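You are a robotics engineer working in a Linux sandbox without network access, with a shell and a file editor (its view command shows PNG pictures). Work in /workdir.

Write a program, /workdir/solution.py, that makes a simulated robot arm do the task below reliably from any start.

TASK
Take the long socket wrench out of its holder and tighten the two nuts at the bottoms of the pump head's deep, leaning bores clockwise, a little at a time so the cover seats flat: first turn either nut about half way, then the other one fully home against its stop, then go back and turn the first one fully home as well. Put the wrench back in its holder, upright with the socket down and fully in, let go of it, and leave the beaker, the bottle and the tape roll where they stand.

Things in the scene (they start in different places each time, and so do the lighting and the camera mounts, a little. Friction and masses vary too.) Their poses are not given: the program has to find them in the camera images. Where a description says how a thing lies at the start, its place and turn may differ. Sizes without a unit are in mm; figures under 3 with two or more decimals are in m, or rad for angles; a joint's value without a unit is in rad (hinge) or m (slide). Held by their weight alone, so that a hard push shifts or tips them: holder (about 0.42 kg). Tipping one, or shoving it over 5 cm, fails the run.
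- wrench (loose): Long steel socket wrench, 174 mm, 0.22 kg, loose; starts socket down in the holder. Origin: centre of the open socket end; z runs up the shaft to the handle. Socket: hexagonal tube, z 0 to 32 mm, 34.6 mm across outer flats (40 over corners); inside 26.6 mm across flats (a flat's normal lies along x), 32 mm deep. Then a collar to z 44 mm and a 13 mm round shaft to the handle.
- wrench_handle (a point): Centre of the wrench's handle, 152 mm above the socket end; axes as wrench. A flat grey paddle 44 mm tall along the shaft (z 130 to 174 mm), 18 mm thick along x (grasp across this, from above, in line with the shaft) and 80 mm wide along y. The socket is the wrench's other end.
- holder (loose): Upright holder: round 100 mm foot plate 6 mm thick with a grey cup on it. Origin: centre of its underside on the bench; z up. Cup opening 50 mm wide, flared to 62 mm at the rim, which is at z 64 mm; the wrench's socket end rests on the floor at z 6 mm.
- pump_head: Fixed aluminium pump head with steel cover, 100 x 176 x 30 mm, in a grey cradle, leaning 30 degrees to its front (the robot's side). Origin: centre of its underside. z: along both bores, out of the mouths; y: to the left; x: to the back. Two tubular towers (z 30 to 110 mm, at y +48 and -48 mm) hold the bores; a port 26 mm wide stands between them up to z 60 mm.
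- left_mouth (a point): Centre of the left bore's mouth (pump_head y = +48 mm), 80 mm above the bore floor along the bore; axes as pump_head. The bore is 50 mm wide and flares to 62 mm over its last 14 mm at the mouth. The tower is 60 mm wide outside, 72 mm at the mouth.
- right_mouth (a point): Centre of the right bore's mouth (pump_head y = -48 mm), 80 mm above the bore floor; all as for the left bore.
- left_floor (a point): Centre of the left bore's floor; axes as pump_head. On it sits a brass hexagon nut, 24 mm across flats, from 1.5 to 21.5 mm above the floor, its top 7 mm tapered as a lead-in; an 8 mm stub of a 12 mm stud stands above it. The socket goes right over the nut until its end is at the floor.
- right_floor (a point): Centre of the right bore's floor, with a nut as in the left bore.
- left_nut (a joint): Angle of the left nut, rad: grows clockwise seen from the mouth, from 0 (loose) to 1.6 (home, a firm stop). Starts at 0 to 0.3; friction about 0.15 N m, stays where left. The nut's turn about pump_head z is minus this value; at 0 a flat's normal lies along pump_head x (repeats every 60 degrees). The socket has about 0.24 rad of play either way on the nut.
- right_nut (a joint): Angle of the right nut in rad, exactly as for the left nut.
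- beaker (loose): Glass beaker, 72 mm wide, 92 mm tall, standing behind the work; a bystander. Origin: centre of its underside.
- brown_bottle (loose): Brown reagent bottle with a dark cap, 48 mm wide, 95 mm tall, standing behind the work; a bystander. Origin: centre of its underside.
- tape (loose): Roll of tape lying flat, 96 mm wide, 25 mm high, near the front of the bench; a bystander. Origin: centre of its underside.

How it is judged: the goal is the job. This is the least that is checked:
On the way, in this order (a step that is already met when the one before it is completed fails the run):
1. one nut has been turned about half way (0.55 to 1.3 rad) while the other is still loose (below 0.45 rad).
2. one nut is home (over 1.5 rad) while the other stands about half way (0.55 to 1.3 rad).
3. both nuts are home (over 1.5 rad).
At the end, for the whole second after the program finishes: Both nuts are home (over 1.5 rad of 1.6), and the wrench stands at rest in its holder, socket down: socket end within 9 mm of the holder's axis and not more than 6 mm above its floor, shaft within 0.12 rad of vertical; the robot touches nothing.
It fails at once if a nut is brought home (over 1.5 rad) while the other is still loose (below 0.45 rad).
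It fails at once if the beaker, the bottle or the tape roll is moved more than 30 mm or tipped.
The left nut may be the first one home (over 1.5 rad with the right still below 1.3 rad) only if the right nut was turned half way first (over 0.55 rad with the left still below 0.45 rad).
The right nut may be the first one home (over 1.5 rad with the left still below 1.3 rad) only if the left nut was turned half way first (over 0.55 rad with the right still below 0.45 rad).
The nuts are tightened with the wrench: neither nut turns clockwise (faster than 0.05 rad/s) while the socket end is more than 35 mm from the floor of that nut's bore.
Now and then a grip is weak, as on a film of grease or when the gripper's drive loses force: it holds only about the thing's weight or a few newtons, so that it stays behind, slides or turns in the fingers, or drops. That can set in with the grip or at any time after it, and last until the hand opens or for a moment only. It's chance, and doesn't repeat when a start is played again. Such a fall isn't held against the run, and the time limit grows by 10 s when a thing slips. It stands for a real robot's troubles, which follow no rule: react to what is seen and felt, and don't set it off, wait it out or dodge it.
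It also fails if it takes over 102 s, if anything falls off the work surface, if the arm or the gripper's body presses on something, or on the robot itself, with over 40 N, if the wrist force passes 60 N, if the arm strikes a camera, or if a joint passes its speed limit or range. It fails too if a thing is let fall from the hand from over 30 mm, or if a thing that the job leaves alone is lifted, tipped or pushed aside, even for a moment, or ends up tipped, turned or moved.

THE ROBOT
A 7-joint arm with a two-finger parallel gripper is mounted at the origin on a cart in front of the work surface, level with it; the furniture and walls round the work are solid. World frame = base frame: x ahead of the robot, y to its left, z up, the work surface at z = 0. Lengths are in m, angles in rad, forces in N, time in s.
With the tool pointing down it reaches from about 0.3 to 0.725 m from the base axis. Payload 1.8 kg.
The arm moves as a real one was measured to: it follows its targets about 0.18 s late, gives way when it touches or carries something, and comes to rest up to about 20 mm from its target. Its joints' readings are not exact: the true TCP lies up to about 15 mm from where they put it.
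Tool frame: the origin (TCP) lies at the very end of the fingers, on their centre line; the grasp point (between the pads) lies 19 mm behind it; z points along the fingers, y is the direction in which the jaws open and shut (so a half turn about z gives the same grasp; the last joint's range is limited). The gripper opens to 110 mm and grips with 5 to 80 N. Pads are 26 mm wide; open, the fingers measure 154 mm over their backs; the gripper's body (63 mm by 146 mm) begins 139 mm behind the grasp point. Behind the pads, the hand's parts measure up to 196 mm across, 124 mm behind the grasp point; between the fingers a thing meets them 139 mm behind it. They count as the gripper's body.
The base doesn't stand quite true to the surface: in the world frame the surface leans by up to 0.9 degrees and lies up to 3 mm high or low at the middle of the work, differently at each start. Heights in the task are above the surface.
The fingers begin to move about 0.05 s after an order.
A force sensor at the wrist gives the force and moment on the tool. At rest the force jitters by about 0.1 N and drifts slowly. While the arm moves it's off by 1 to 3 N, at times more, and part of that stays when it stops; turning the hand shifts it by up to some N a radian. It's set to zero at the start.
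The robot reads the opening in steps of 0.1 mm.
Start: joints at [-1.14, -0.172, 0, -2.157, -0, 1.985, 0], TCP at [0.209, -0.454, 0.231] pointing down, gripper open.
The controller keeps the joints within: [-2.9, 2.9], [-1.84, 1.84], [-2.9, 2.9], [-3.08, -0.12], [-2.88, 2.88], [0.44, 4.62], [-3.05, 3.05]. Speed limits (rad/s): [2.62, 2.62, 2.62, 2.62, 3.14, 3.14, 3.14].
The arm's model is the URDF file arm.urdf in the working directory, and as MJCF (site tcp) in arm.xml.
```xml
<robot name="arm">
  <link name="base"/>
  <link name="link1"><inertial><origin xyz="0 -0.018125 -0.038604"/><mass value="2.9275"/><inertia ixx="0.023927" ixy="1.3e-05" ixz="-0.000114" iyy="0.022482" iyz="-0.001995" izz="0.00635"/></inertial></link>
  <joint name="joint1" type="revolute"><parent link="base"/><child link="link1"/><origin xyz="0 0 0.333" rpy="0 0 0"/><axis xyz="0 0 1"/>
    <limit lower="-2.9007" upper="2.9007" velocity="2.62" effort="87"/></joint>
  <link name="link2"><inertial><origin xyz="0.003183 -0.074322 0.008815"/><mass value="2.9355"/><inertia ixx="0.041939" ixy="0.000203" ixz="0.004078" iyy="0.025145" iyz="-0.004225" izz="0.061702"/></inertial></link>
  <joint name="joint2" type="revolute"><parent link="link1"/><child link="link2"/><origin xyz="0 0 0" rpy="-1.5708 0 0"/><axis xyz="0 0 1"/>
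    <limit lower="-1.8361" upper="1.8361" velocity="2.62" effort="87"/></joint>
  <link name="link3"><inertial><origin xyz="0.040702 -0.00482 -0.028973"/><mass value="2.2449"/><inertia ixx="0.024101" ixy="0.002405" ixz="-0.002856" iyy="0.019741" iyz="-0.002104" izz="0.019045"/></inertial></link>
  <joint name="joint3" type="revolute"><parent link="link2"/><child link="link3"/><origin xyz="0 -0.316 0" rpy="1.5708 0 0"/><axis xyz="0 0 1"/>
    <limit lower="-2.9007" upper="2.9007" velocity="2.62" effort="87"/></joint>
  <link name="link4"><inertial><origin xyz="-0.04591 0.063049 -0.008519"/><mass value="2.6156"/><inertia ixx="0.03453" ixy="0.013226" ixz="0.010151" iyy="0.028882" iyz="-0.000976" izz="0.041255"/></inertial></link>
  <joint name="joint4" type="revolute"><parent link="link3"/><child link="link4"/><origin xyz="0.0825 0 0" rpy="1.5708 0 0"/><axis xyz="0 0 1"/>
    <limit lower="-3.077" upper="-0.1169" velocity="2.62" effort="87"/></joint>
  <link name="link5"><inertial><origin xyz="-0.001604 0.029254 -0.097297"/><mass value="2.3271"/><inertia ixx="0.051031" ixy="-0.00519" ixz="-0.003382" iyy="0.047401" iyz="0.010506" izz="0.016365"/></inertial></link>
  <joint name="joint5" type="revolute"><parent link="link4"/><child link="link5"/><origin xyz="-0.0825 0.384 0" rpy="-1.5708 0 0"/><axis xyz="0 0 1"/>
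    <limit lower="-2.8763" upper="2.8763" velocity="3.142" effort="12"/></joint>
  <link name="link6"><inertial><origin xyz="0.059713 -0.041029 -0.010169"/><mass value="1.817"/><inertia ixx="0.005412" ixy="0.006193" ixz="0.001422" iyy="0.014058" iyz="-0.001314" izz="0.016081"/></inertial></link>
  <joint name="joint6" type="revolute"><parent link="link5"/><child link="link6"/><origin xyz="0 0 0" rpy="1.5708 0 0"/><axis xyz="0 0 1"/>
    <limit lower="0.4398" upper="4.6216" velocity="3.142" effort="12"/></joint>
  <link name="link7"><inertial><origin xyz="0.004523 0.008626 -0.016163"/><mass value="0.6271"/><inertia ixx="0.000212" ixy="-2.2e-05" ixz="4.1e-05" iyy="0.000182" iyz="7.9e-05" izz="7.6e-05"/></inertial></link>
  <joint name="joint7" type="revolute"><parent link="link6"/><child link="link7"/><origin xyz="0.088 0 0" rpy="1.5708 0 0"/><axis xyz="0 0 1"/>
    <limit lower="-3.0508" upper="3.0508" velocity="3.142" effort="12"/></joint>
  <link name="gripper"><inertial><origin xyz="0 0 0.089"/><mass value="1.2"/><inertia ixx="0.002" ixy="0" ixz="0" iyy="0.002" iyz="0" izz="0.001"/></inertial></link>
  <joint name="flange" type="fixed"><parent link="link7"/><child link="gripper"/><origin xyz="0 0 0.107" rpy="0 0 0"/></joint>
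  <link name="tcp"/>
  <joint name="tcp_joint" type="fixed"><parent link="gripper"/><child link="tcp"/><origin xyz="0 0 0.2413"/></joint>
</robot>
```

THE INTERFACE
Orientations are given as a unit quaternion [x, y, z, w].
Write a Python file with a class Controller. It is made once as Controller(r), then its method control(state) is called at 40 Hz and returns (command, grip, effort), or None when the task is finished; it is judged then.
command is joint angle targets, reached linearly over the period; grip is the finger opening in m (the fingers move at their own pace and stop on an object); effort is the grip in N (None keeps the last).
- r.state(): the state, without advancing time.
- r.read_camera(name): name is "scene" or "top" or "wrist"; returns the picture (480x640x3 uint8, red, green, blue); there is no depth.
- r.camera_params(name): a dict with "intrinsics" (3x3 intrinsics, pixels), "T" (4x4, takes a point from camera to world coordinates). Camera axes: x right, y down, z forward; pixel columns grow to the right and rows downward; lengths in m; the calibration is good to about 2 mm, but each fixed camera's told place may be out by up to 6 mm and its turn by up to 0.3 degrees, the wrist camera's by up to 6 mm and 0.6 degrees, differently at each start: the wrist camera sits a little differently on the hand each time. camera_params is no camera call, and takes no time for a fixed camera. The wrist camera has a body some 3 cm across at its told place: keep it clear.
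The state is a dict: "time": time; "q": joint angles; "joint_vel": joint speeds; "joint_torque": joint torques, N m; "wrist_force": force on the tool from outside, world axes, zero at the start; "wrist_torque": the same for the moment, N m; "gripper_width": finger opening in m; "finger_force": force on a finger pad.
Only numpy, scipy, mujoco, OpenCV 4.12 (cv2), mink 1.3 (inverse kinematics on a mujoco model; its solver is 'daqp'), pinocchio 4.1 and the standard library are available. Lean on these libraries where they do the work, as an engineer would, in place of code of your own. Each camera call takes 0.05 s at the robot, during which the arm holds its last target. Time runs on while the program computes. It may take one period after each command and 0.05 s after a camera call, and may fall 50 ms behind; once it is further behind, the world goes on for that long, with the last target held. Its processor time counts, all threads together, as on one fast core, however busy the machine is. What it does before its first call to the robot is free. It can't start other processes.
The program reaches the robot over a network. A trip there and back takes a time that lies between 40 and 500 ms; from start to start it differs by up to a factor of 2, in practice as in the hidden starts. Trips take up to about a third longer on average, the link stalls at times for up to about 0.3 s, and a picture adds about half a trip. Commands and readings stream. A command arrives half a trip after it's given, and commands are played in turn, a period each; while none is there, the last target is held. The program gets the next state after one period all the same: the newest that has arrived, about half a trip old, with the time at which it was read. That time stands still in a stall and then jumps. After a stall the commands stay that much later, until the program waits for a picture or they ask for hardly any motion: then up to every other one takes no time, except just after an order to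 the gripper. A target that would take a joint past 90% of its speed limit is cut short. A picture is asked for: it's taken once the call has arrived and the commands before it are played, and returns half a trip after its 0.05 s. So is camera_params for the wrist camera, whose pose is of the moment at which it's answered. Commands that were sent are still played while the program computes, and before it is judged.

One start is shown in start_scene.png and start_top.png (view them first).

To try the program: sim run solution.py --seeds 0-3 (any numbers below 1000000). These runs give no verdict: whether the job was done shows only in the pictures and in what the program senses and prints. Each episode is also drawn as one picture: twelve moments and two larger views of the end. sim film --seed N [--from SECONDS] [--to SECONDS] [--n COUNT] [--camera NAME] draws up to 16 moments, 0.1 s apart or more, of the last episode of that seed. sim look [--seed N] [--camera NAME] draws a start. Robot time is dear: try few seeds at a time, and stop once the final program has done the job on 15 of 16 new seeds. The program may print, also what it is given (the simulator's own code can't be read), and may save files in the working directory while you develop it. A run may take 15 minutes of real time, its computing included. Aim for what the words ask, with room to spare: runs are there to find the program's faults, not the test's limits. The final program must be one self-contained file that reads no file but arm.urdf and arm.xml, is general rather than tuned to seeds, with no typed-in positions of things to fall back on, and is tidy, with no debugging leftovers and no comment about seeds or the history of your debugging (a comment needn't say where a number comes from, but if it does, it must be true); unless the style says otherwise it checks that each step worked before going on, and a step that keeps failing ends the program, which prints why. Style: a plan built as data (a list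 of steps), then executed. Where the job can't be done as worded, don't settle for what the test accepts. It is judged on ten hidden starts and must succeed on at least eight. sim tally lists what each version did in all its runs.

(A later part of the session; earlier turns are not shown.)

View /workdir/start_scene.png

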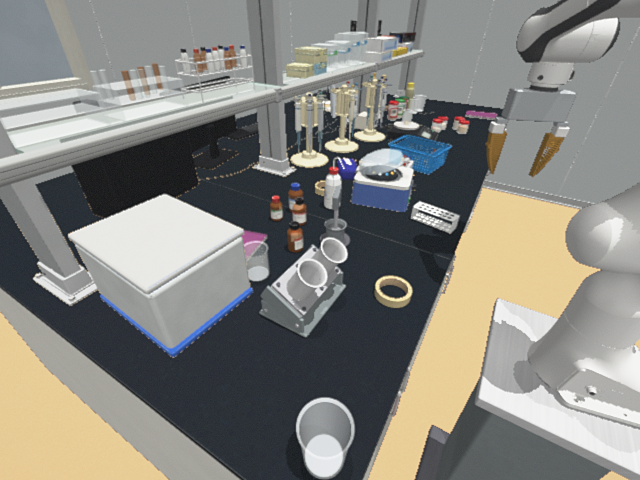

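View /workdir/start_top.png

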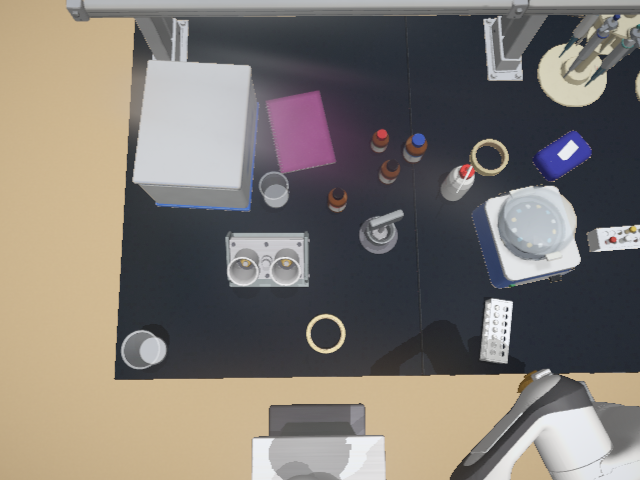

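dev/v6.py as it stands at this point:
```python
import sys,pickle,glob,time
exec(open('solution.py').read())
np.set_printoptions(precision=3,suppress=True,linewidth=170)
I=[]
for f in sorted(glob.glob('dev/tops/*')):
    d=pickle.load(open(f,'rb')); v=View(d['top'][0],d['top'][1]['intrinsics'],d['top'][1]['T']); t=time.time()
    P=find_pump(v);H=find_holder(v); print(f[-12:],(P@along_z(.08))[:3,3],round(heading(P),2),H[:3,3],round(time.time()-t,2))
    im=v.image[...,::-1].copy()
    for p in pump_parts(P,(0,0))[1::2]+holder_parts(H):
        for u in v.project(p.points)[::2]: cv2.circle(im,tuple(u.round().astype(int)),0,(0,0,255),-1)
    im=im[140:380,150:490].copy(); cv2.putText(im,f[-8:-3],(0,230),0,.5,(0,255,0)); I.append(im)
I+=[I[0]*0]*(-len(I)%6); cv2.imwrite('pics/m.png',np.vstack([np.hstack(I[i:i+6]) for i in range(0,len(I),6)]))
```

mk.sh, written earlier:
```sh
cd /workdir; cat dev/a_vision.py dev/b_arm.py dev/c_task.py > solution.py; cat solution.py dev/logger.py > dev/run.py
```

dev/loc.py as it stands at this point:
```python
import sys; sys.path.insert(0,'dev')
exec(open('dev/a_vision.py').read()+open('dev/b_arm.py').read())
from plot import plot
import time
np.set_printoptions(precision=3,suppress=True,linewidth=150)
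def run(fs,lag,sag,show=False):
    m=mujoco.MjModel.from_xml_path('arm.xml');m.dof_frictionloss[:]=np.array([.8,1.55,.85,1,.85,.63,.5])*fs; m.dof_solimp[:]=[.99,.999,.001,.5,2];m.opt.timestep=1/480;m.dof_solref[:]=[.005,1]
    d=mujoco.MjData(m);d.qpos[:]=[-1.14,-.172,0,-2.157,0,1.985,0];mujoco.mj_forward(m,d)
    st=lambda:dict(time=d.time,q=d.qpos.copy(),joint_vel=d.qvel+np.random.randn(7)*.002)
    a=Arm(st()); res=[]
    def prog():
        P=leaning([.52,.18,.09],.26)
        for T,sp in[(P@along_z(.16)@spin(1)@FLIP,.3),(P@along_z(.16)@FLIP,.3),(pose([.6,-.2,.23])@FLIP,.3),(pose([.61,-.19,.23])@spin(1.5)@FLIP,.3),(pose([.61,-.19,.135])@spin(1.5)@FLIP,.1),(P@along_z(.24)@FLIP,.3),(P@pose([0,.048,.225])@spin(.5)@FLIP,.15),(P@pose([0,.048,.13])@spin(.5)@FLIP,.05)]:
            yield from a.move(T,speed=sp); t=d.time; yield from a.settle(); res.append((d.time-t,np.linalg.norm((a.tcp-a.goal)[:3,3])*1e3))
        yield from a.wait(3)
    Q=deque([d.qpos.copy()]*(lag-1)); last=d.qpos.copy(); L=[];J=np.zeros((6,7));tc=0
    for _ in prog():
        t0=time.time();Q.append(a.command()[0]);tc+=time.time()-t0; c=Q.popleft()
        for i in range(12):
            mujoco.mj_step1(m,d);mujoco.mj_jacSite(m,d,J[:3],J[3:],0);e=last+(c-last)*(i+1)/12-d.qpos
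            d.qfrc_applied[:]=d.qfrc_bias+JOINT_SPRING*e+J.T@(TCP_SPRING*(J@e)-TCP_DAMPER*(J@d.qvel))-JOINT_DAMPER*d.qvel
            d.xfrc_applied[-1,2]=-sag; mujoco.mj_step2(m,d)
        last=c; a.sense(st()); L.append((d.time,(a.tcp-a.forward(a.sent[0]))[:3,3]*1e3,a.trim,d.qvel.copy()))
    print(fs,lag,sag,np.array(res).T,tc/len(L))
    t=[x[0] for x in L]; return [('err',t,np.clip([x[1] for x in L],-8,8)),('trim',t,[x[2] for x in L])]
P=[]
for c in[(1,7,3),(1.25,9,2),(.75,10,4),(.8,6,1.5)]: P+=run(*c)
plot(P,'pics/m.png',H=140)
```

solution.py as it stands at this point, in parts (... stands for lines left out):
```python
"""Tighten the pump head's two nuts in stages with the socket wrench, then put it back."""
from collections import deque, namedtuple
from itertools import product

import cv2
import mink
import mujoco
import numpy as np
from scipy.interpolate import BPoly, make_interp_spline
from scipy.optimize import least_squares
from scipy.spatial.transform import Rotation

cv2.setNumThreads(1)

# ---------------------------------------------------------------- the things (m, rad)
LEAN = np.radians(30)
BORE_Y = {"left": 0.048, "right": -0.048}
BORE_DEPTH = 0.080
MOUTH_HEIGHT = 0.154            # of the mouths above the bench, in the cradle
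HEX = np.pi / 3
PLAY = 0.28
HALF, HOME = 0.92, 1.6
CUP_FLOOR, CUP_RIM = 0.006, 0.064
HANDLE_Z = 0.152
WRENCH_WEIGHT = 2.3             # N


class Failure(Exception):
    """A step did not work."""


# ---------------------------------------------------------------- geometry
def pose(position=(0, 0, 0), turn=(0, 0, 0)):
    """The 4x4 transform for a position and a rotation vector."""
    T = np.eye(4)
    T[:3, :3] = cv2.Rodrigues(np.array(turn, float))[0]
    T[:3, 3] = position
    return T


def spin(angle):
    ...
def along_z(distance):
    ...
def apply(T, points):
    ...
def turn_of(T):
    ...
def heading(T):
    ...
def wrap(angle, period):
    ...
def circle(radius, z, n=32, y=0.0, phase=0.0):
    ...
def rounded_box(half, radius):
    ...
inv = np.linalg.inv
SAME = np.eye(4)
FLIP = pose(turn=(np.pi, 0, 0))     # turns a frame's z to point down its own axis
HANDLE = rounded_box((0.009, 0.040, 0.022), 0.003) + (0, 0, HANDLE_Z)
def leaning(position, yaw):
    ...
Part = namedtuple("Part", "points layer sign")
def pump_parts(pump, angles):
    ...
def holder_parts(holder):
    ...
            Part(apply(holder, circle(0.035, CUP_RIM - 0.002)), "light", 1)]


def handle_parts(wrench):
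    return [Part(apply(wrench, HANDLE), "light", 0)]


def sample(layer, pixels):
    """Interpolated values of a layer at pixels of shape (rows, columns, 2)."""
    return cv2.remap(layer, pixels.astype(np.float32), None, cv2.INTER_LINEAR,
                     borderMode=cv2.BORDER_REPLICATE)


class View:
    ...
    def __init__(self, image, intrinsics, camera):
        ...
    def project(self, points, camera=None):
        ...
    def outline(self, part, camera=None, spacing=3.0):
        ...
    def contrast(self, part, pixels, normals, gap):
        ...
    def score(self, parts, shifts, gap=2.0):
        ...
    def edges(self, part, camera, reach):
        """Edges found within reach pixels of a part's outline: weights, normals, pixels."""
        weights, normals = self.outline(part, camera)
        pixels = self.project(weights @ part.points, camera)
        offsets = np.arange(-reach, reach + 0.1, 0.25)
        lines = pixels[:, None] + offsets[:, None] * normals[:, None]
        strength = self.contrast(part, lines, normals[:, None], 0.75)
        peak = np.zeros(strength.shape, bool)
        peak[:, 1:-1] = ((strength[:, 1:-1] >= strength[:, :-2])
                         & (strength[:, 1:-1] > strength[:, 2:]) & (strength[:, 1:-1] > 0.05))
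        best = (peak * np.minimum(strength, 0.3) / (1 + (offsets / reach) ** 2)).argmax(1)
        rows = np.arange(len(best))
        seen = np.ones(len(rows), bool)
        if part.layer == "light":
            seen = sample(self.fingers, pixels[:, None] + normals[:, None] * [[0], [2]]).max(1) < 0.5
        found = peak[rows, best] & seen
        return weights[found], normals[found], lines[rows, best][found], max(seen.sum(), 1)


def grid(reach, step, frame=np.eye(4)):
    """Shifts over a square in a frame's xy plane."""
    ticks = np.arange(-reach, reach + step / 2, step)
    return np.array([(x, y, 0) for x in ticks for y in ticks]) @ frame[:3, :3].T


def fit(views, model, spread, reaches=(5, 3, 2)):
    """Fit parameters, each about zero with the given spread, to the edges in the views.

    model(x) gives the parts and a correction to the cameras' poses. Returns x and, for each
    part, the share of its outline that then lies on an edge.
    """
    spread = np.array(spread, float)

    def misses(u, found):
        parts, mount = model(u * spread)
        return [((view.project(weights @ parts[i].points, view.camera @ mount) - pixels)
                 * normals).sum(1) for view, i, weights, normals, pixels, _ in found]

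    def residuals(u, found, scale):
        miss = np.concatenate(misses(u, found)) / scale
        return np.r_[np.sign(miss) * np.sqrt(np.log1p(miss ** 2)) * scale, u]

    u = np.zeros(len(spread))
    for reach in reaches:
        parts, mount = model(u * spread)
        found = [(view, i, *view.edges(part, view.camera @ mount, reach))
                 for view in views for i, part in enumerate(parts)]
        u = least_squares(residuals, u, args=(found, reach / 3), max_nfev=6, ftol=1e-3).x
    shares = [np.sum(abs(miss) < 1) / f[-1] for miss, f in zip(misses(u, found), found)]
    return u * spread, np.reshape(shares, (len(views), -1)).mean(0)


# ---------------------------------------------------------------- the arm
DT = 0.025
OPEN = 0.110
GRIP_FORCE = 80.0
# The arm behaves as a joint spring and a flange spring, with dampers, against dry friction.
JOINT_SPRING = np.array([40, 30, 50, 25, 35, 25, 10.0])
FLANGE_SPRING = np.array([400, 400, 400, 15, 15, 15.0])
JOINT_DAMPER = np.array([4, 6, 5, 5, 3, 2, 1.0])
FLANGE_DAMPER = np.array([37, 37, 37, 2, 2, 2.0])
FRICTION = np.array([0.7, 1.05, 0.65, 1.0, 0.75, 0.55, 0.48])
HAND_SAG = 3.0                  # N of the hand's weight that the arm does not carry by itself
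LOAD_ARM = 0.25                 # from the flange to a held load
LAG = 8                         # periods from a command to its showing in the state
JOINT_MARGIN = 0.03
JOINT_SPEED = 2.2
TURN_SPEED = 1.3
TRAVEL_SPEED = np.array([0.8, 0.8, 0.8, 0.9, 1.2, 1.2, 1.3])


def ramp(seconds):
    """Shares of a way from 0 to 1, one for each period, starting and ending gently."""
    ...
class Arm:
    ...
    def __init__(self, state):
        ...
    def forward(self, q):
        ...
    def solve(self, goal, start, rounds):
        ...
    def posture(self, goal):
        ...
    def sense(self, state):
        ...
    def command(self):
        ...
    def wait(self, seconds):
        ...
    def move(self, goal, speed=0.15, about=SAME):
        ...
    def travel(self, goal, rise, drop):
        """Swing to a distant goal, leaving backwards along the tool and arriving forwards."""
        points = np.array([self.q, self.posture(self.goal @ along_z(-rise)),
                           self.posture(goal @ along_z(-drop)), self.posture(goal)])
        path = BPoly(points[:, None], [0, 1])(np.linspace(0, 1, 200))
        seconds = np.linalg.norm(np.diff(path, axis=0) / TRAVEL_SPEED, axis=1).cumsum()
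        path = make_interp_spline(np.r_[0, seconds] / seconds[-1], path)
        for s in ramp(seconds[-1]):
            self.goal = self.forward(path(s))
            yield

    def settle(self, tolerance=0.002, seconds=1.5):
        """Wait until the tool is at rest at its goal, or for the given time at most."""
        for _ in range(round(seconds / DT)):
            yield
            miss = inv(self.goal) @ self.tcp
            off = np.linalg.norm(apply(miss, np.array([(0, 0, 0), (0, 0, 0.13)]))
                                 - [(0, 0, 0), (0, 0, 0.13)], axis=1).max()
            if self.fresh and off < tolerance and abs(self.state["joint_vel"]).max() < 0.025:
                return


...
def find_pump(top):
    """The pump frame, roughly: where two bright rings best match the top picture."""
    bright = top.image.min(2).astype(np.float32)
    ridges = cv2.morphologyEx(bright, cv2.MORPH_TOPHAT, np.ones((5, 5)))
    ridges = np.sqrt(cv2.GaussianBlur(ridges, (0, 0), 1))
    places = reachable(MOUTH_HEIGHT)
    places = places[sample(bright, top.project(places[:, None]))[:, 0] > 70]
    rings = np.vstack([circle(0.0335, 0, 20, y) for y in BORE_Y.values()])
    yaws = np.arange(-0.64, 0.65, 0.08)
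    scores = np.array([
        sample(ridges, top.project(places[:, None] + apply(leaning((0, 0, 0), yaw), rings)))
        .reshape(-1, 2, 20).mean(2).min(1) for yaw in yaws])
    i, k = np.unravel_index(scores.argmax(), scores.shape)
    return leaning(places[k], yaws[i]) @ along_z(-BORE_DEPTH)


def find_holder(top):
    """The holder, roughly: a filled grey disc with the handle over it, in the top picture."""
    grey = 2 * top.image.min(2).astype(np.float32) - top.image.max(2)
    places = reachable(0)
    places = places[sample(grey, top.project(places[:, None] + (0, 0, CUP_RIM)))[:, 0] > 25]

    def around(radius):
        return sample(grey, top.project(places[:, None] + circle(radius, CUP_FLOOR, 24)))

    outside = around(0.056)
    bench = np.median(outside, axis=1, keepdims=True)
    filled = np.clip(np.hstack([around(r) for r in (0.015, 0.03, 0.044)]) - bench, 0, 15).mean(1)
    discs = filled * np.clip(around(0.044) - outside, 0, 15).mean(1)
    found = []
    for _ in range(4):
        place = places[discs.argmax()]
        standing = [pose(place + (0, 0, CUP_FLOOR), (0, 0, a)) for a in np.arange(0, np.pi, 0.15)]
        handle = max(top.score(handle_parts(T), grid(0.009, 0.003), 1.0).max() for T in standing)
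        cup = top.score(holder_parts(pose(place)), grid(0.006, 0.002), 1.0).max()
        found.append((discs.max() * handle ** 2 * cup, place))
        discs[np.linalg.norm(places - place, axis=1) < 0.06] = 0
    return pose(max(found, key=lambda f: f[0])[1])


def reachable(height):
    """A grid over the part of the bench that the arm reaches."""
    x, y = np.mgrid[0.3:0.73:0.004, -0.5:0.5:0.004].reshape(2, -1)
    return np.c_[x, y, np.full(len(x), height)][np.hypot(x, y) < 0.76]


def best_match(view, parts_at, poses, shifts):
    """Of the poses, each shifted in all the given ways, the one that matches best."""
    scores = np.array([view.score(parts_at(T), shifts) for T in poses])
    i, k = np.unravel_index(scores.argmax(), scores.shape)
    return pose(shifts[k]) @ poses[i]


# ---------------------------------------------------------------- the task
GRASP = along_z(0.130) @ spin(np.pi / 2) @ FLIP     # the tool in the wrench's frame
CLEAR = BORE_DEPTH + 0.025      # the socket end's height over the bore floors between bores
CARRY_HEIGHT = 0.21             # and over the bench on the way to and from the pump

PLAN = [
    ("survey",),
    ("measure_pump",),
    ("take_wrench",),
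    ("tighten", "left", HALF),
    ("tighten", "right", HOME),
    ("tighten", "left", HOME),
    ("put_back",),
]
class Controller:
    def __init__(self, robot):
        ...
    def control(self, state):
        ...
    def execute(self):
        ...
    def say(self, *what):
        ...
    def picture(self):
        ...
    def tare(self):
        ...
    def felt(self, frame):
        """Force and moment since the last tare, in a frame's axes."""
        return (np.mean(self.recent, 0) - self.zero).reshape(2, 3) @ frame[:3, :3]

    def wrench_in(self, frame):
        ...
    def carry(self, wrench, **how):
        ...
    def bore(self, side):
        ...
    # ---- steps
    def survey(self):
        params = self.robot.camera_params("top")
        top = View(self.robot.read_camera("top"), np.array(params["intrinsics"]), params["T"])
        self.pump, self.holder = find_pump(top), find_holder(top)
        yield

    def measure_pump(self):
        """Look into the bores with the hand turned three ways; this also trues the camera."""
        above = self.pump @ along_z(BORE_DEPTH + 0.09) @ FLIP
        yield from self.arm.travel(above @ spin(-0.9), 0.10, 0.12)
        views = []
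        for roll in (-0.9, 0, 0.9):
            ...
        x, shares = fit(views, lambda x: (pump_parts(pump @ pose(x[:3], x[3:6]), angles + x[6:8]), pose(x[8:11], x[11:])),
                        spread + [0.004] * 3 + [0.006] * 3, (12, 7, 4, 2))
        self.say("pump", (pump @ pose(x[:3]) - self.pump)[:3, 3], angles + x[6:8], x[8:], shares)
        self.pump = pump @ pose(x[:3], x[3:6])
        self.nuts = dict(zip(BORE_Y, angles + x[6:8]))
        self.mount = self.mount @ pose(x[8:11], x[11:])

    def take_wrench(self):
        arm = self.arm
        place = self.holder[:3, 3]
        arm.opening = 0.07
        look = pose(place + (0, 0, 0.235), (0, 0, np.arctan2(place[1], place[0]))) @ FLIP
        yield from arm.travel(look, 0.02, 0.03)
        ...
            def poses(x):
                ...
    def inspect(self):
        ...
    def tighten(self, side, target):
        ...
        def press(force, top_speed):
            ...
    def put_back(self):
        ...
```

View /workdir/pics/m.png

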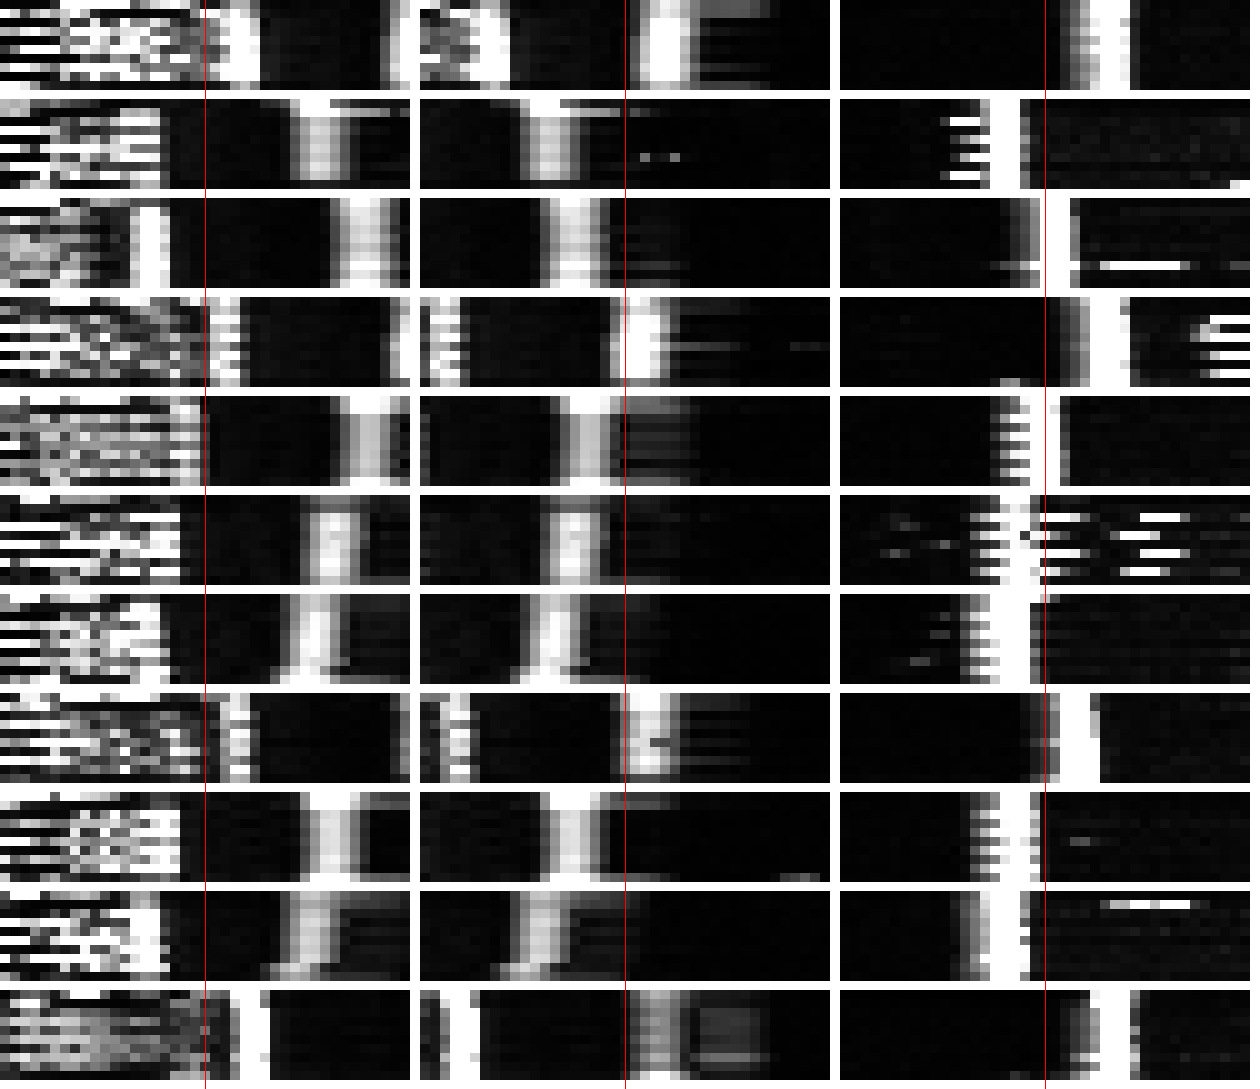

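```bash
cd /workdir; cp dev/c_task.py dev/c_task_old.py; python - <<'E'
s=open('dev/a_vision.py').read()
s=s.replace('''"""Tighten the pump head's two nuts in stages with the socket wrench, then put it back."""
''','''"""Tighten the pump head's two nuts in stages with the socket wrench, then put it back.

The top camera finds the pump head and the holder roughly; the wrist camera then fits their
outlines from close by. The socket is seated and the nuts' stops are found by feel, and every
turn is checked by reading the nut's angle from a picture. PLAN lists the steps.
"""
''')
s=s.replace("PLAY = 0.28\n","PLAY = 0.28                     # the socket's turn before it drives a nut, give included\n")
s=s.replace('''    """A step did not work."""
''','''    """A step did not work."""


class Slip(Failure):
    """The wrench has moved in the hand or left it."""
''')
s=s.replace('''def sample(layer''','''def stem_parts(wrench):
    """The wrench's shaft and socket."""
    return [Part(apply(wrench, np.vstack([circle(radius, z, 12) for z in ends])), "light", 0)
            for radius, ends in ((0.0065, (0.044, 0.130)), (0.0185, (0.0, 0.040)))]


def sample(layer''')
s=s.replace("frame=np.eye(4)","frame=SAME")
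s=s.replace('''    model(x) gives the parts and a correction to the cameras' poses. Returns x and, for each
    part, the share of its outline that then lies on an edge.
    """
    spread = np.array(spread, float)

    def misses(u, found):
        parts, mount = model(u * spread)
''','''    model(x) gives the parts, and remount(x) a correction to the camera's pose. Returns x and,
    for each part, the share of its outline that then lies on an edge.
    """
    spread = np.array(spread, float)

    def misses(u, found):
        parts, mount = model(u * spread), remount(u * spread)
''').replace("        parts, mount = model(u * spread)\n","        parts, mount = model(u * spread), remount(u * spread)\n").replace("reaches=(5, 3, 2)):","reaches, remount=lambda x: SAME):")
s=s.replace('''def fit(views''','''def best_match(view, parts_at, poses, shifts, gap=2.0):
    """Of the poses, each shifted in all the given ways, the best match and its score."""
    scores = np.array([view.score(parts_at(T), shifts, gap) for T in poses])
    i, k = np.unravel_index(scores.argmax(), scores.shape)
    return pose(shifts[k]) @ poses[i], scores[i, k]


def fit(views''')
s=s.replace('''        seen = np.ones(len(rows), bool)
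        if part.layer == "light":
            seen = sample(self.fingers, pixels[:, None] + normals[:, None] * [[0], [2]]).max(1) < 0.5
''','''        beside = pixels[:, None] + normals[:, None] * [[0], [2]]
        seen = (sample(self.fingers, beside).max(1) < 0.5) | (part.layer == "brass")
''').replace('''        """Edges found within reach pixels of a part's outline: weights, normals, pixels."""''','''        """Edges within reach pixels of a part's outline, where no finger hides it.

        Returns their weights, normals and pixels, and how many were looked for.
        """''')
open('dev/a_vision.py','w').write(s)
s=open('dev/b_arm.py').read()
s=s.replace('''        points = np.array([self.q, self.posture(self.goal @ along_z(-rise)),
                           self.posture(goal @ along_z(-drop)), self.posture(goal)])
''','''        vias = [self.goal @ along_z(-rise), goal @ along_z(-drop)]
        for via in vias:
            via[:2, 3] *= min(1, HIGH_REACH / np.hypot(*via[:2, 3]))
        points = np.array([self.q, *map(self.posture, vias), self.posture(goal)])
''').replace("JOINT_MARGIN = 0.03\n","HIGH_REACH = 0.62               # from the base axis, with the hand raised\nJOINT_MARGIN = 0.03\n").replace("OPEN = 0.110\n","OPEN, AJAR = 0.110, 0.070\n")
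s=s.replace('''            miss = inv(self.goal) @ self.tcp
            off = np.linalg.norm(apply(miss, np.array([(0, 0, 0), (0, 0, 0.13)]))
                                 - [(0, 0, 0), (0, 0, 0.13)], axis=1).max()
''','''            off = np.linalg.norm(apply(self.goal - self.tcp, ends), axis=1).max()
''').replace('''at most."""
''','''at most."""
        ends = np.array([(0, 0, 0), (0, 0, 0.13)])
''')
open('dev/b_arm.py','w').write(s)
E
cat > dev/c_task.py <<'E'


# ---------------------------------------------------------------- finding things
def reachable(height):
    """A grid over the part of the bench that the arm reaches."""
    x, y = np.mgrid[0.3:0.73:0.004, -0.5:0.5:0.004].reshape(2, -1)
    return np.c_[x, y, np.full(len(x), height)][np.hypot(x, y) < 0.78]


def find_pump(top):
    """The pump frame, roughly: where two bright rings best match the top picture."""
    bright = top.image.min(2).astype(np.float32)
    ridges = cv2.morphologyEx(bright, cv2.MORPH_TOPHAT, np.ones((5, 5)))
    ridges = np.sqrt(cv2.GaussianBlur(ridges, (0, 0), 1))
    places = reachable(MOUTH_HEIGHT)
    places = places[sample(bright, top.project(places[:, None]))[:, 0] > 60]
    rings = np.vstack([circle(0.0335, 0, 20, y) for y in BORE_Y.values()])
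    yaws = np.arange(-0.64, 0.65, 0.08)
    scores = np.array([
        sample(ridges, top.project(places[:, None] + apply(leaning((0, 0, 0), yaw), rings)))
        .reshape(-1, 2, 20).mean(2).min(1) for yaw in yaws])
    i, k = np.unravel_index(scores.argmax(), scores.shape)
    if scores[i, k] < 3:
        raise Failure("the top camera shows no pump head")
    return leaning(places[k], yaws[i]) @ along_z(-BORE_DEPTH)


def standing(holder, step):
    """Poses of the wrench upright in the holder, over half a turn."""
    return [holder @ along_z(CUP_FLOOR) @ spin(yaw) for yaw in np.arange(0, np.pi, step)]


def find_holder(top):
    """The holder, roughly: a filled grey disc with the handle over it, in the top picture."""
    grey = 2 * top.image.min(2).astype(np.float32) - top.image.max(2)
    places = reachable(0)
    places = places[sample(grey, top.project(places[:, None] + (0, 0, CUP_RIM)))[:, 0] > 25]

    def around(radius):
        return sample(grey, top.project(places[:, None] + circle(radius, CUP_FLOOR, 24)))

    outside = around(0.056)
    bench = np.median(outside, axis=1, keepdims=True)
    filled = np.clip(np.hstack([around(r) for r in (0.015, 0.03, 0.044)]) - bench, 0, 15).mean(1)
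    discs = filled * np.clip(around(0.044) - outside, 0, 15).mean(1)
    found = []
    for _ in range(4):
        holder = pose(places[discs.argmax()])
        _, handle = best_match(top, handle_parts, standing(holder, 0.15), grid(0.009, 0.003), 1)
        _, cup = best_match(top, holder_parts, [holder], grid(0.006, 0.002), 1)
        found.append((discs.max() * handle ** 2 * cup, handle, holder))
        discs[np.linalg.norm(places - holder[:3, 3], axis=1) < 0.06] = 0
    _, handle, holder = max(found, key=lambda candidate: candidate[0])
    if handle < 0.6:
        raise Failure("the top camera shows no wrench in a holder")
    return holder


def fit_pump(views, pump, angles, spread, reaches):
    """Refine the pump frame and the nuts' angles; several views also true the camera's mount.

    spread: how far the frame may be out in place, tilt and yaw.
    """
    place, tilt, yaw = spread
    spread = [place] * 3 + [tilt, tilt, yaw, 0.3, 0.3]
    spread += [0.004] * 3 + [0.006] * 3 if len(views) > 1 else []

    def remount(x):
        return pose(x[8:11], x[11:]) if len(views) > 1 else SAME

    x, shares = fit(views, lambda x: pump_parts(pump @ pose(x[:3], x[3:6]), angles + x[6:8]),
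                    spread, reaches, remount)
    return pump @ pose(x[:3], x[3:6]), angles + x[6:8], remount(x), shares


def fit_standing(views, holder, wrench, centred):
    """Refine the holder and the wrench in it.

    A centred wrench shows which way the holder's axis points; otherwise that is taken as known.
    """
    seat = inv(holder) @ wrench
    offset, tilt = (0.001, 0.02) if centred else (0.006, 0.001)
    if centred:
        seat[:2, 3] = 0

    def poses(x):
        moved = holder @ pose(x[:3], (*x[3:5], 0))
        return moved, moved @ seat @ pose((*x[5:7], 0), (0, 0, x[7]))

    def model(x):
        cup, tool = poses(x)
        return holder_parts(cup) + handle_parts(tool)

    x, shares = fit(views, model, [0.02] * 3 + [tilt, tilt, offset, offset, 0.2], (10, 5, 3, 2))
    if shares[0] < 0.25 or shares[2] < 0.4:
        raise Failure("the wrench is not seen standing in its holder")
    return poses(x)


def find_in_hand(view, backdrop, tool):
    """The wrench, shifted and tilted between the pads, by what is new in a side view."""
    before, now = (cv2.GaussianBlur(v.image.astype(np.float32), (0, 0), 0.6)
                   for v in (backdrop, view))
    exposure = np.median((now + 1) / (before + 1))
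    view.layers["new"] = np.minimum(abs(now - exposure * before).max(2), 35) / 100

    def parts(wrench):
        return [Part(p.points, "new", 1) for p in handle_parts(wrench) + stem_parts(wrench)]

    def pivot(y, z, tilt):
        return pose((0, y, HANDLE_Z + z), (tilt, 0, 0)) @ along_z(-HANDLE_Z)

    usual = tool @ inv(GRASP)
    wrench, score = best_match(
        view, parts, [usual @ pivot(0, 0, tilt) for tilt in np.arange(-0.72, 0.73, 0.04)],
        grid(0.045, 0.003, usual @ pose(turn=(0, np.pi / 2, 0))), 1.2)
    if score < 0.3:
        raise Failure("the wrench is not seen in the hand")
    x, _ = fit([view], lambda x: parts(wrench @ pivot(*x)), [0.003, 0.003, 0.03], (2, 2))
    return wrench @ pivot(*x)


class HandleMarks:
    """The two ends of the held handle's top face in the wrist picture: a slip moves them."""

    def __init__(self, view, wrench):
        ends = view.project(apply(wrench, np.array([(0, 0.039, 0.173), (0, -0.039, 0.173)])))
        self.column, near, far = int(ends[0, 0]), int(ends[0, 1]), int(ends[1, 1])
        steps = self.steps(view)
        self.far = far - 11 + steps[far - 11:far + 12].argmax()
        near += self.far - far
        self.near = near - 8 + steps[near - 8:near + 6].argmax()
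        self.clear = steps[self.near] > 0.1

    def steps(self, view):
        """For each row, the step in brightness across the handle's middle."""
        strip = view.layers["light"][:, self.column - 11:self.column + 12]
        return np.r_[0, np.median(abs(strip[3:] - strip[:-3]), axis=1), 0, 0]

    def moved(self, view):
        steps = self.steps(view)

        def step_at(row, reach):
            return steps[row - reach:row + reach + 1].max()

        return (self.clear and step_at(self.near, 2) < 0.04
                or step_at(self.far, 2) < 0.04 and step_at(self.far, 15) > 0.15)


# ---------------------------------------------------------------- the task
GRASP = along_z(0.130) @ spin(np.pi / 2) @ FLIP     # the tool in the wrench's frame
HANDLE_WIDTHS = (0.010, 0.022)  # finger openings that mean the handle is held
OVER_BORES = BORE_DEPTH + 0.025     # the socket end's height over the bore floors
OVER_CUP = 0.085                # and over the cup's floor
SEATED = 0.005                  # below this the socket is down over the nut
FORCE_LIMIT = 30.0
TRIES = 3

PLAN = [
    ("survey",),
    ("measure_pump",),
    ("take_wrench",),
    ("tighten", "left", HALF),
    ("tighten", "right", HOME),
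    ("tighten", "left", HOME),
    ("put_back",),
]


class Controller:
    """Runs PLAN. Steps are generators that yield once per control period."""

    def __init__(self, robot):
        self.robot = robot
        wrist = robot.camera_params("wrist")
        self.arm = Arm(robot.state())
        self.intrinsics = np.array(wrist["intrinsics"])
        self.mount = inv(self.arm.tcp) @ wrist["T"]
        self.pump = self.holder = None
        self.nuts = dict.fromkeys(BORE_Y, 0.15)
        self.backdrop = None        # the scene camera's view at the start
        self.stood = None           # the holder and the wrench as they were first found
        self.held = None            # the wrench in the tool's frame, while it is held
        self.marks = None
        self.site = "holder"        # what the socket is in or right over; None in between
        self.at_pump = False
        self.slipped = False
        self.feel = deque(maxlen=4)
        self.zero = np.zeros(6)
        self.steps = self.execute()

    def control(self, state):
        self.arm.sense(state)
        self.feel.append(np.r_[state["wrist_force"], state["wrist_torque"]])
        try:
            if self.held is not None and not self.gripping():
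                self.held = None
                self.steps.throw(Slip("the fingers have lost their hold on the handle"))
            elif np.linalg.norm(np.median(self.feel, axis=0)[:3]) > FORCE_LIMIT:
                self.report("stopping: the hand has run into something")
                return None
            else:
                next(self.steps)
        except StopIteration:
            return None
        return self.arm.command()

    def execute(self):
        for name, *args in PLAN:
            for _ in range(TRIES):
                try:
                    if self.slipped:
                        yield from self.recover()
                    yield from getattr(self, name)(*args)
                    break
                except Failure as why:
                    self.report(name, *args, "failed:", why)
                    self.slipped |= isinstance(why, Slip)
            else:
                self.report("stopping:", name, "keeps failing")
                return
        self.report("done: both nuts are home and the wrench is back in its holder")

    def report(self, *what):
        print(f"{self.arm.state['time']:5.1f} s:", *what)

    # ---- senses
    def fixed_view(self, name):
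        params = self.robot.camera_params(name)
        return View(self.robot.read_camera(name), np.array(params["intrinsics"]),
                    np.array(params["T"]))

    def look(self):
        """A wrist picture, which also shows whether a held wrench has moved."""
        image = self.robot.read_camera("wrist")
        self.arm.sense(self.robot.state())
        view = View(image, self.intrinsics, self.arm.tcp @ self.mount)
        if self.held is not None and self.marks and self.marks.moved(view):
            raise Slip("the handle has moved between the fingers")
        return view

    def gripping(self):
        return HANDLE_WIDTHS[0] < self.arm.state["gripper_width"] < HANDLE_WIDTHS[1]

    def tare(self):
        yield from self.arm.wait(self.feel.maxlen * DT)
        self.zero = np.mean(self.feel, axis=0)

    def felt(self, frame):
        """Force and moment since the last tare, in a frame's axes."""
        return (np.mean(self.feel, axis=0) - self.zero).reshape(2, 3) @ frame[:3, :3]

    def wrench_in(self, frame):
        return inv(frame) @ self.arm.tcp @ self.held

    def bore(self, side):
        return self.pump @ pose((0, BORE_Y[side], 0))

    def angles(self):
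        return np.array(list(self.nuts.values()))

    # ---- the hand
    def carry(self, wrench, speed=0.15):
        yield from self.arm.move(wrench, speed, about=self.held)

    def close_on(self, wrench):
        """Grip the handle of the wrench, which stands at the given pose."""
        arm = self.arm
        arm.yielding, arm.opening = True, 0.0
        for _ in range(60):
            yield
            if arm.state["finger_force"] > 0.8 * GRIP_FORCE:
                break
        yield from arm.wait(0.15)
        arm.yielding = False
        if not self.gripping():
            raise Slip("the fingers did not close on the handle")
        if arm.state["finger_force"] < 0.5 * GRIP_FORCE:
            raise Slip("the grip is weak")
        self.marks = None
        self.held = inv(GRASP)      # the pads square the handle up; it is free along them
        self.held[[0, 2], 3] = (inv(arm.tcp) @ wrench)[[0, 2], 3]
        arm.load = WRENCH_WEIGHT

    def let_go(self, opening):
        arm = self.arm
        self.held = None
        arm.goal, arm.load, arm.yielding = arm.tcp, 0.0, True
        yield from arm.wait(0.3)
        arm.opening = opening
        for _ in range(60):
            yield
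            if arm.state["gripper_width"] > opening - 0.01:
                break
        arm.yielding = False

    def lower(self, frame, force, lowest):
        """Lower the wrench along a frame's axis until it is resisted, giving way sideways.

        Returns the height at which the socket's end came to a stop.
        """
        arm = self.arm
        aim = inv(frame) @ arm.goal @ self.held
        while aim[2, 3] > lowest - 0.02 and self.wrench_in(frame)[2, 3] > lowest:
            push = self.felt(frame)[0]
            if push[2] > force:
                break
            aim[:2, 3] += DT * 0.003 * (push[:2] - np.clip(push[:2], -1.5, 1.5))
            aim[2, 3] -= DT * np.interp(aim[2, 3], (0.005, 0.035), (0.022, 0.06))
            arm.goal = frame @ aim @ inv(self.held)
            arm.yielding = aim[2, 3] < 0.02
            yield
        return self.wrench_in(frame)[2, 3]

    # ---- finding the work
    def survey(self):
        yield
        top = self.fixed_view("top")
        self.pump, self.holder = find_pump(top), find_holder(top)
        self.backdrop = self.fixed_view("scene")

    def measure_pump(self):
        """Look into the bores with the hand turned three ways, which also trues the camera."""
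        above = self.pump @ along_z(BORE_DEPTH + 0.09) @ FLIP
        views = []
        yield from self.arm.travel(above @ spin(-0.9), 0.10, 0.12)
        for roll in (-0.9, 0, 0.9):
            if views:
                yield from self.arm.move(above @ spin(roll))
            yield from self.arm.settle(0.006)
            views.append(self.look())
        guesses = [self.pump @ pose((0, 0, z), (0, 0, yaw))
                   for z in (-0.005, 0.015) for yaw in (-0.08, 0, 0.08)]
        pump, _ = best_match(views[1], lambda T: pump_parts(T, self.angles()), guesses,
                             grid(0.036, 0.002, self.pump))
        spread = (0.02, 0.02, 0.1)
        pump, angles, _, _ = fit_pump(views[1:2], pump, self.angles(), spread, (8, 4))
        pump, angles, remount, shares = fit_pump(views, pump, angles, spread, (12, 7, 4, 2))
        if shares.min() < 0.4:
            raise Failure("the bores and nuts are not seen clearly")
        self.pump, self.mount = pump, self.mount @ remount
        self.nuts = dict(zip(BORE_Y, angles))

    def find_wrench(self, view):
        """The holder and the wrench standing in it, from a wrist picture."""
        holder, _ = best_match(view, holder_parts, [self.holder], grid(0.04, 0.002))
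        wrench, _ = best_match(view, handle_parts, standing(holder, 0.06), grid(0.014, 0.002))
        wrench = min(wrench, wrench @ spin(np.pi),
                     key=lambda T: abs(self.arm.posture(T @ GRASP)[6]))
        return fit_standing([view], holder, wrench, self.stood is None)

    # ---- the holder
    def take_wrench(self):
        arm = self.arm
        arm.opening = AJAR
        if self.stood is None:
            bearing = np.arctan2(self.holder[1, 3], self.holder[0, 3])
            yield from arm.travel(self.holder @ along_z(0.235) @ spin(bearing) @ FLIP, 0.02, 0.03)
        yield from arm.settle(0.01)
        views = [self.look()]
        holder, wrench = self.find_wrench(views[0])
        yield from arm.move(wrench @ along_z(OVER_CUP) @ GRASP)
        yield from arm.settle(0.004)
        views.append(self.look())
        self.holder, wrench = fit_standing(views, holder, wrench, self.stood is None)
        self.stood = self.stood or (self.holder, wrench)
        yield from arm.move(wrench @ GRASP, 0.12)
        yield from arm.settle()
        yield from self.close_on(wrench)
        self.marks = HandleMarks(self.look(), arm.tcp @ self.held)
        yield from self.carry(wrench @ along_z(OVER_CUP), 0.12)
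        yield from arm.settle(0.01)
        self.look()
        self.site = None

    def over_holder(self):
        """The pose for the held wrench over the holder that the arm takes most easily."""
        arm = self.arm

        def effort(wrench):
            tool = wrench @ inv(self.held)
            q = arm.posture(tool)
            out_of_reach = abs(arm.forward(q) - tool).max()
            return 1000 * out_of_reach + abs(q[6] - arm.q[6]) + abs(q[6]) + 3 * abs(q[3] + 2)

        return min((self.holder @ along_z(CUP_FLOOR + OVER_CUP) @ spin(yaw)
                    for yaw in np.arange(12) * np.pi / 6), key=effort)

    def stow(self):
        """Stand the wrench, which hangs over the holder, in it and draw the hand back."""
        arm = self.arm
        yield from arm.settle(0.003)
        view = self.look()
        holder, _ = best_match(view, holder_parts, [self.holder], grid(0.014, 0.002))
        x, shares = fit([view], lambda x: holder_parts(pose((*x, 0)) @ holder), [0.01] * 2, (3, 2))
        if shares[0] > 0.35:
            shift = pose((*x, 0)) @ holder @ inv(self.holder)
            self.holder = shift @ self.holder
            yield from arm.move(shift @ arm.goal)
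        yield from self.set_down()

    def set_down(self):
        floor = self.holder @ along_z(CUP_FLOOR)
        self.site = "holder"
        yield from self.tare()
        if (yield from self.lower(floor, 3.5, -0.012)) > 0.045:
            self.site = None
            raise Slip("the socket has missed the cup")
        yield from self.leave_holder()

    def leave_holder(self):
        arm = self.arm
        yield from self.let_go(AJAR)
        yaw = heading(inv(self.holder) @ arm.goal @ inv(GRASP))
        height = CUP_FLOOR + OVER_CUP + 0.01
        yield from arm.move(self.holder @ along_z(height) @ spin(yaw) @ GRASP)

    def put_back(self):
        """Put the wrench into its holder, and see that it stands there."""
        if self.held is not None:
            self.at_pump = False
            yield from self.arm.travel(self.over_holder() @ inv(self.held), 0.08, 0.16)
            yield from self.stow()
        yield from self.arm.settle(0.01)
        holder, wrench = self.find_wrench(self.look())
        if np.hypot(*(inv(holder) @ wrench)[:2, 3]) > 0.014:
            yield from self.take_wrench()
            raise Failure("the wrench was leaning in its holder")

    # ---- the nuts
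    def tighten(self, side, target):
        """Turn a nut on to the target angle, unless it is seen to be there."""
        enough = target - (0.05 if target == HOME else 0.2)
        if self.held is None:
            yield from self.take_wrench()
        if not self.at_pump:
            yield from self.inspect()
        if self.nuts[side] < enough:
            yield from self.aim_at(side, target)
            if (yield from self.seat(side)):
                yield from self.turn(side, target)
            yield from self.withdraw(side)
            yield from self.inspect()
        if not enough <= self.nuts[side] < target + 0.3:
            raise Failure(f"the nut stands at {self.nuts[side]:.2f} rad")
        self.report(f"the {side} nut stands at {self.nuts[side]:.2f} rad")

    def inspect(self):
        """Hold the wrench over and between the bores, and read both nuts' angles."""
        between = self.pump @ along_z(OVER_BORES) @ spin(-np.pi / 2)
        if self.at_pump:
            yield from self.carry(between)
        else:
            yield from self.arm.travel(between @ inv(self.held), 0.18, 0.08)
        self.at_pump = False
        yield from self.arm.settle(0.005)
        view = self.look()
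        spread = (0.01, 0.004, 0.02)
        pump, _, _, _ = fit_pump([view], self.pump, self.angles(), spread, (8, 3))
        # A hexagon repeats every sixth of a turn, and a nut may lag the hand but not lead it.
        tries = self.angles() + np.arange(-0.65, 0.36, 0.08)[:, None]
        scores = np.array([[view.score([nut], np.zeros((1, 3)), 0.7)[0]
                            for nut in pump_parts(pump, angles)[::2]] for angles in tries])
        pump, angles, _, shares = fit_pump([view], pump, tries[scores.argmax(0), [0, 1]],
                                           spread, (2, 2, 2))
        if shares.min() < 0.45:
            raise Failure("the nuts are not seen clearly")
        self.pump, self.nuts, self.at_pump = pump, dict(zip(BORE_Y, angles)), True

    def aim_at(self, side, target):
        """Line the socket up with a nut's flats, leaving the wrist room for the turn."""
        arm = self.arm
        room = 2.6 - (target - self.nuts[side] + PLAY) - HEX / 2
        yaw = heading(self.wrench_in(self.pump)) + max(arm.q[6] - room, 0)
        over = along_z(OVER_BORES - 0.01) @ spin(yaw + wrap(-self.nuts[side] - yaw, HEX))
        yield from self.carry(self.bore(side) @ over)
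        self.site = side
        yield from arm.settle(0.003)
        pump, _, _, shares = fit_pump([self.look()], self.pump, self.angles(),
                                      (0.01, 0.002, 0.005), (8, 5, 3, 2))
        if shares.mean() > 0.45:
            self.pump = pump
            yield from self.carry(self.bore(side) @ over)

    def seat(self, side):
        """Push the socket down over the nut. Returns whether it went all the way."""
        arm, bore = self.arm, self.bore(side)
        yield from self.tare()
        height = yield from self.lower(bore, 7, -0.014)
        if height > 0.045:
            raise Slip("the socket has missed the bore")
        aim = inv(bore) @ arm.goal @ self.held
        if height > SEATED:         # resting on the nut: circle and rock until it drops over
            search = SAME
            ticks_down = 0
            for tick in range(200):
                if self.wrench_in(bore)[2, 3] > SEATED:
                    radius = min(0.009, 0.0003 * tick)
                    search = pose((radius * np.cos(tick / 7), radius * np.sin(tick / 7), 0),
                                  (0, 0, 0.15 * np.sin(tick / 5)))
                else:
                    search = pose(0.8 * search[:3, 3], 0.8 * turn_of(search))
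                    ticks_down += 1
                aim[2, 3] -= DT * np.clip(0.004 * (10 - self.felt(bore)[0, 2]), -0.02, 0.02)
                arm.goal = bore @ aim @ search @ inv(self.held)
                yield
                if ticks_down > 16 or self.wrench_in(bore)[2, 3] < -0.014:
                    break
            height = self.wrench_in(bore)[2, 3]
        if height < -0.012:
            raise Slip("the wrench gives way in the fingers")
        return height < SEATED

    def turn(self, side, target):
        """Turn clockwise to the target; going home, creep up until the stop is felt."""
        arm, bore, start = self.arm, self.bore(side), self.nuts[side]
        first = inv(bore) @ arm.goal @ self.held
        first[:3, 3] = self.wrench_in(bore)[:3, 3] - (0, 0, 0.002)
        needed = target - start + PLAY
        brisk = needed - 0.15 if target == HOME else needed
        asked = turned = 0.0
        running = np.inf            # the least moment felt while the nut turns
        for _ in range(280):
            turned += wrap(heading(first) - heading(self.wrench_in(bore)) - turned, 2 * np.pi)
            moment = self.felt(bore)[1, 2]
            if turned > PLAY + 0.06:
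                running = min(running, moment)
            if moment > 0.07:
                self.nuts[side] = np.clip(start + turned - PLAY, self.nuts[side], HOME)
            if target == HOME:
                stop_felt = turned > needed - 0.1 and moment > running + 0.11
                if stop_felt or turned > needed + 0.13:
                    break
            elif turned > needed - 0.04:
                break
            if asked < brisk:
                asked = min(asked + 0.9 * DT, brisk)
            elif asked < turned + 0.09:
                asked += 0.2 * DT
            arm.goal = bore @ first @ spin(-asked) @ inv(self.held)
            yield
        first[:3, 3] = self.wrench_in(bore)[:3, 3]
        yield from self.carry(bore @ first @ spin(0.8 * PLAY - turned))

    def withdraw(self, side):
        arm, bore = self.arm, self.bore(side)
        arm.yielding = False
        yaw = heading(inv(bore) @ arm.goal @ self.held)
        yield from self.carry(bore @ along_z(OVER_BORES) @ spin(yaw), 0.1)
        yield from arm.settle(0.01)
        self.look()
        self.site = None

    # ---- after a slip
    def recover(self):
        """Get the wrench back into its holder, from where it can be gripped afresh."""
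        arm = self.arm
        self.marks, self.at_pump, arm.yielding = None, False, False
        if self.site in BORE_Y:
            if self.held is None or self.wrench_in(self.pump)[2, 3] < BORE_DEPTH - 0.035:
                yield from self.regrip_in_bore(self.site)
            yield from arm.move(arm.goal @ along_z(-0.04), 0.1)
            yield from arm.wait(0.2)
            self.site = None
        if self.held is not None and self.site is None:
            yield from self.measure_grip()
            yield from self.carry(self.over_holder())
            yield from self.stow()
        elif self.held is not None:
            yield from self.set_down()
        elif self.site == "holder":
            yield from self.leave_holder()
        else:
            raise Failure("the wrench has fallen onto the bench")
        self.slipped = False

    def regrip_in_bore(self, side):
        """Take a fresh hold of the wrench where it leans in a bore, and draw it out."""
        arm, bore = self.arm, self.bore(side)
        yaw = heading(inv(bore) @ arm.goal @ inv(GRASP))
        if self.held is not None:
            yield from self.lower(bore, 7, 0)
        yield from self.let_go(OPEN)
        wrench = bore @ spin(yaw)
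        wrench = wrench @ pose((0, -0.04 * wrench[2, 1], 0))    # the handle sags downhill
        yield from arm.move(wrench @ GRASP, 0.1)
        yield from arm.settle(0.004)
        yield from self.close_on(wrench)
        yield from self.carry(wrench @ along_z(OVER_BORES), 0.08)

    def measure_grip(self):
        """Show the wrench to the scene camera, near the holder, to learn how it is held now."""
        arm = self.arm
        place = self.holder[:3, 3] + (-0.09, 0, 0.15)
        sight = place - self.backdrop.camera[:3, 3]
        shown = pose(place, (0, 0, np.arctan2(sight[1], sight[0]))) @ GRASP
        yield from arm.travel(shown, 0.10, 0.10)
        yield from arm.settle(0.005)
        view = self.fixed_view("scene")
        # The first sight of the holder and the handle ties this camera to the arm's readings.
        holder, wrench = self.stood
        shift, _ = best_match(
            self.backdrop,
            lambda T: holder_parts(holder) + handle_parts(wrench) + stem_parts(wrench)[:1],
            [SAME], grid(0.03, 0.001, view.camera), 1.0)
        view.camera = inv(shift) @ view.camera
        self.held = inv(arm.tcp) @ find_in_hand(view, self.backdrop, arm.tcp)
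E
cat >> dev/logger.py <<'E'

_fit = fit
def fit(*a, **k):
    x, sh = _fit(*a, **k)
    if VERBOSE: print('      fit', len(a[0]), x, sh.round(2))
    return x, sh
VERBOSE = False
def _trace(name):
    f = getattr(_C, name)
    def g(s, *a):
        out = yield from f(s, *a)
        extra = ''
        if s.held is not None:
            fr = s.bore(s.site) if s.site in BORE_Y else s.holder
            if name in ('seat', 'turn', 'lower'): extra = (s.wrench_in(fr)[:3, 3] * 1e3).round(1), s.felt(fr)[0].round(1), s.angles()
            if name == 'measure_grip': extra = (s.held[:3, 3] * 1e3).round(1), turn_of(s.held @ GRASP)
        print('   ', round(s.arm.state['time'], 1), name, *([out] if out is not None else []), *extra); return out
    setattr(_C, name, g)
for _n in ('seat', 'lower', 'measure_grip', 'regrip_in_bore', 'recover', 'take_wrench'): _trace(_n)
E
sh dev/mk.sh; python -m pyflakes solution.py 2>/dev/null; wc -l solution.py; sed -i 's/^if __name__.*//' dev/t.py; OMP_NUM_THREADS=1 python dev/v6.py | tail -3;  sim run dev/run.py --seeds 13-14
```

```text
980 solution.py
s0_1_1017.pk [0.472 0.18  0.154] 0.24 [ 0.592 -0.188  0.   ] 0.27
s0_2_1020.pk [ 0.476 -0.208  0.154] -0.0 [0.516 0.2   0.   ] 0.28
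s0_3_1021.pk [ 0.584 -0.224  0.154] -0.0 [0.544 0.12  0.   ] 0.27
seed 13: ran (60.65 s, 1.03 s of it while the program computed)
  peaks (forces smoothed over 0.04 s; joint_speed as a share of its limit): {'wrist_N': 10.34, 'joint_speed': 0.61}
  printed:
    tag 38256
        15.6 take_wrench
        23.1 lower 0.020146817415108847 [ 0.4  2.4 20.1] [-0.5 -0.6  8.5] [0.287 0.19 ]
        24.4 seat True [-3.7  1.7 -0.8] [-1.3  0.1  3.2] [0.287 0.19 ]
     29.6 s: the left nut stands at 0.91 rad
        33.7 lower -0.0010704565403170108 [-2.1  2.6 -1.1] [-3.8 -0.8  7.8] [0.906 0.193]
        33.7 seat True [-2.1  2.6 -1.1] [-3.8 -0.8  7.8] [0.906 0.193]
     40.7 s: the right nut stands at 1.60 rad
        45.0 lower -0.0008550457464964745 [-2.8  1.3 -0.9] [-3.8 -0.5  7.4] [0.932 1.602]
        45.0 seat True [-2.8  1.3 -0.9] [-3.8 -0.5  7.4] [0.932 1.602]
     51.0 s: the left nut stands at 1.61 rad
        57.0 lower 1.6201228445200666e-05 [2.  0.8 6. ] [-0.4  0.2  3.8] [1.607 1.588]
     59.2 s: done: both nuts are home and the wrench is back in its holder
seed 14: ran (59.04 s, 1.0 s of it while the program computed)
  peaks (forces smoothed over 0.04 s; joint_speed as a share of its limit): {'wrist_N': 15.16, 'joint_speed': 0.61}
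  printed:
    tag 92363
        14.4 take_wrench
        21.2 lower 0.018611311917139023 [ 5.1 -0.4 18.6] [-0.2  1.3  7.6] [0.204 0.218]
        22.7 seat True [10.6  2.3 -2.4] [-0.9  1.7 10.7] [0.204 0.218]
     27.5 s: the left nut stands at 0.91 rad
        31.0 lower 0.018230845357385284 [ 4.3 -0.  18.2] [-0.   1.4  7.9] [0.91  0.212]
        32.5 seat True [ 9.   2.7 -2.8] [-0.2  1.4  4.2] [0.91  0.212]
     39.4 s: the right nut stands at 1.61 rad
        43.8 lower -0.0029821697514460233 [ 7.9 -1.2 -3. ] [0.1 1.  7.3] [0.913 1.606]
        43.8 seat True [ 7.9 -1.2 -3. ] [0.1 1.  7.3] [0.913 1.606]
     49.8 s: the left nut stands at 1.60 rad
        55.8 lower 0.00154107208828283 [1.8 3.4 7.5] [-0.4 -0.2  3.5] [1.597 1.617]
     57.6 s: done: both nuts are home and the wrench is back in its holder
seed 13 drawn, picture: /workdir/pics/film_42_13.png
seed 14 drawn, picture: /workdir/pics/film_42_14.png
2 run
```

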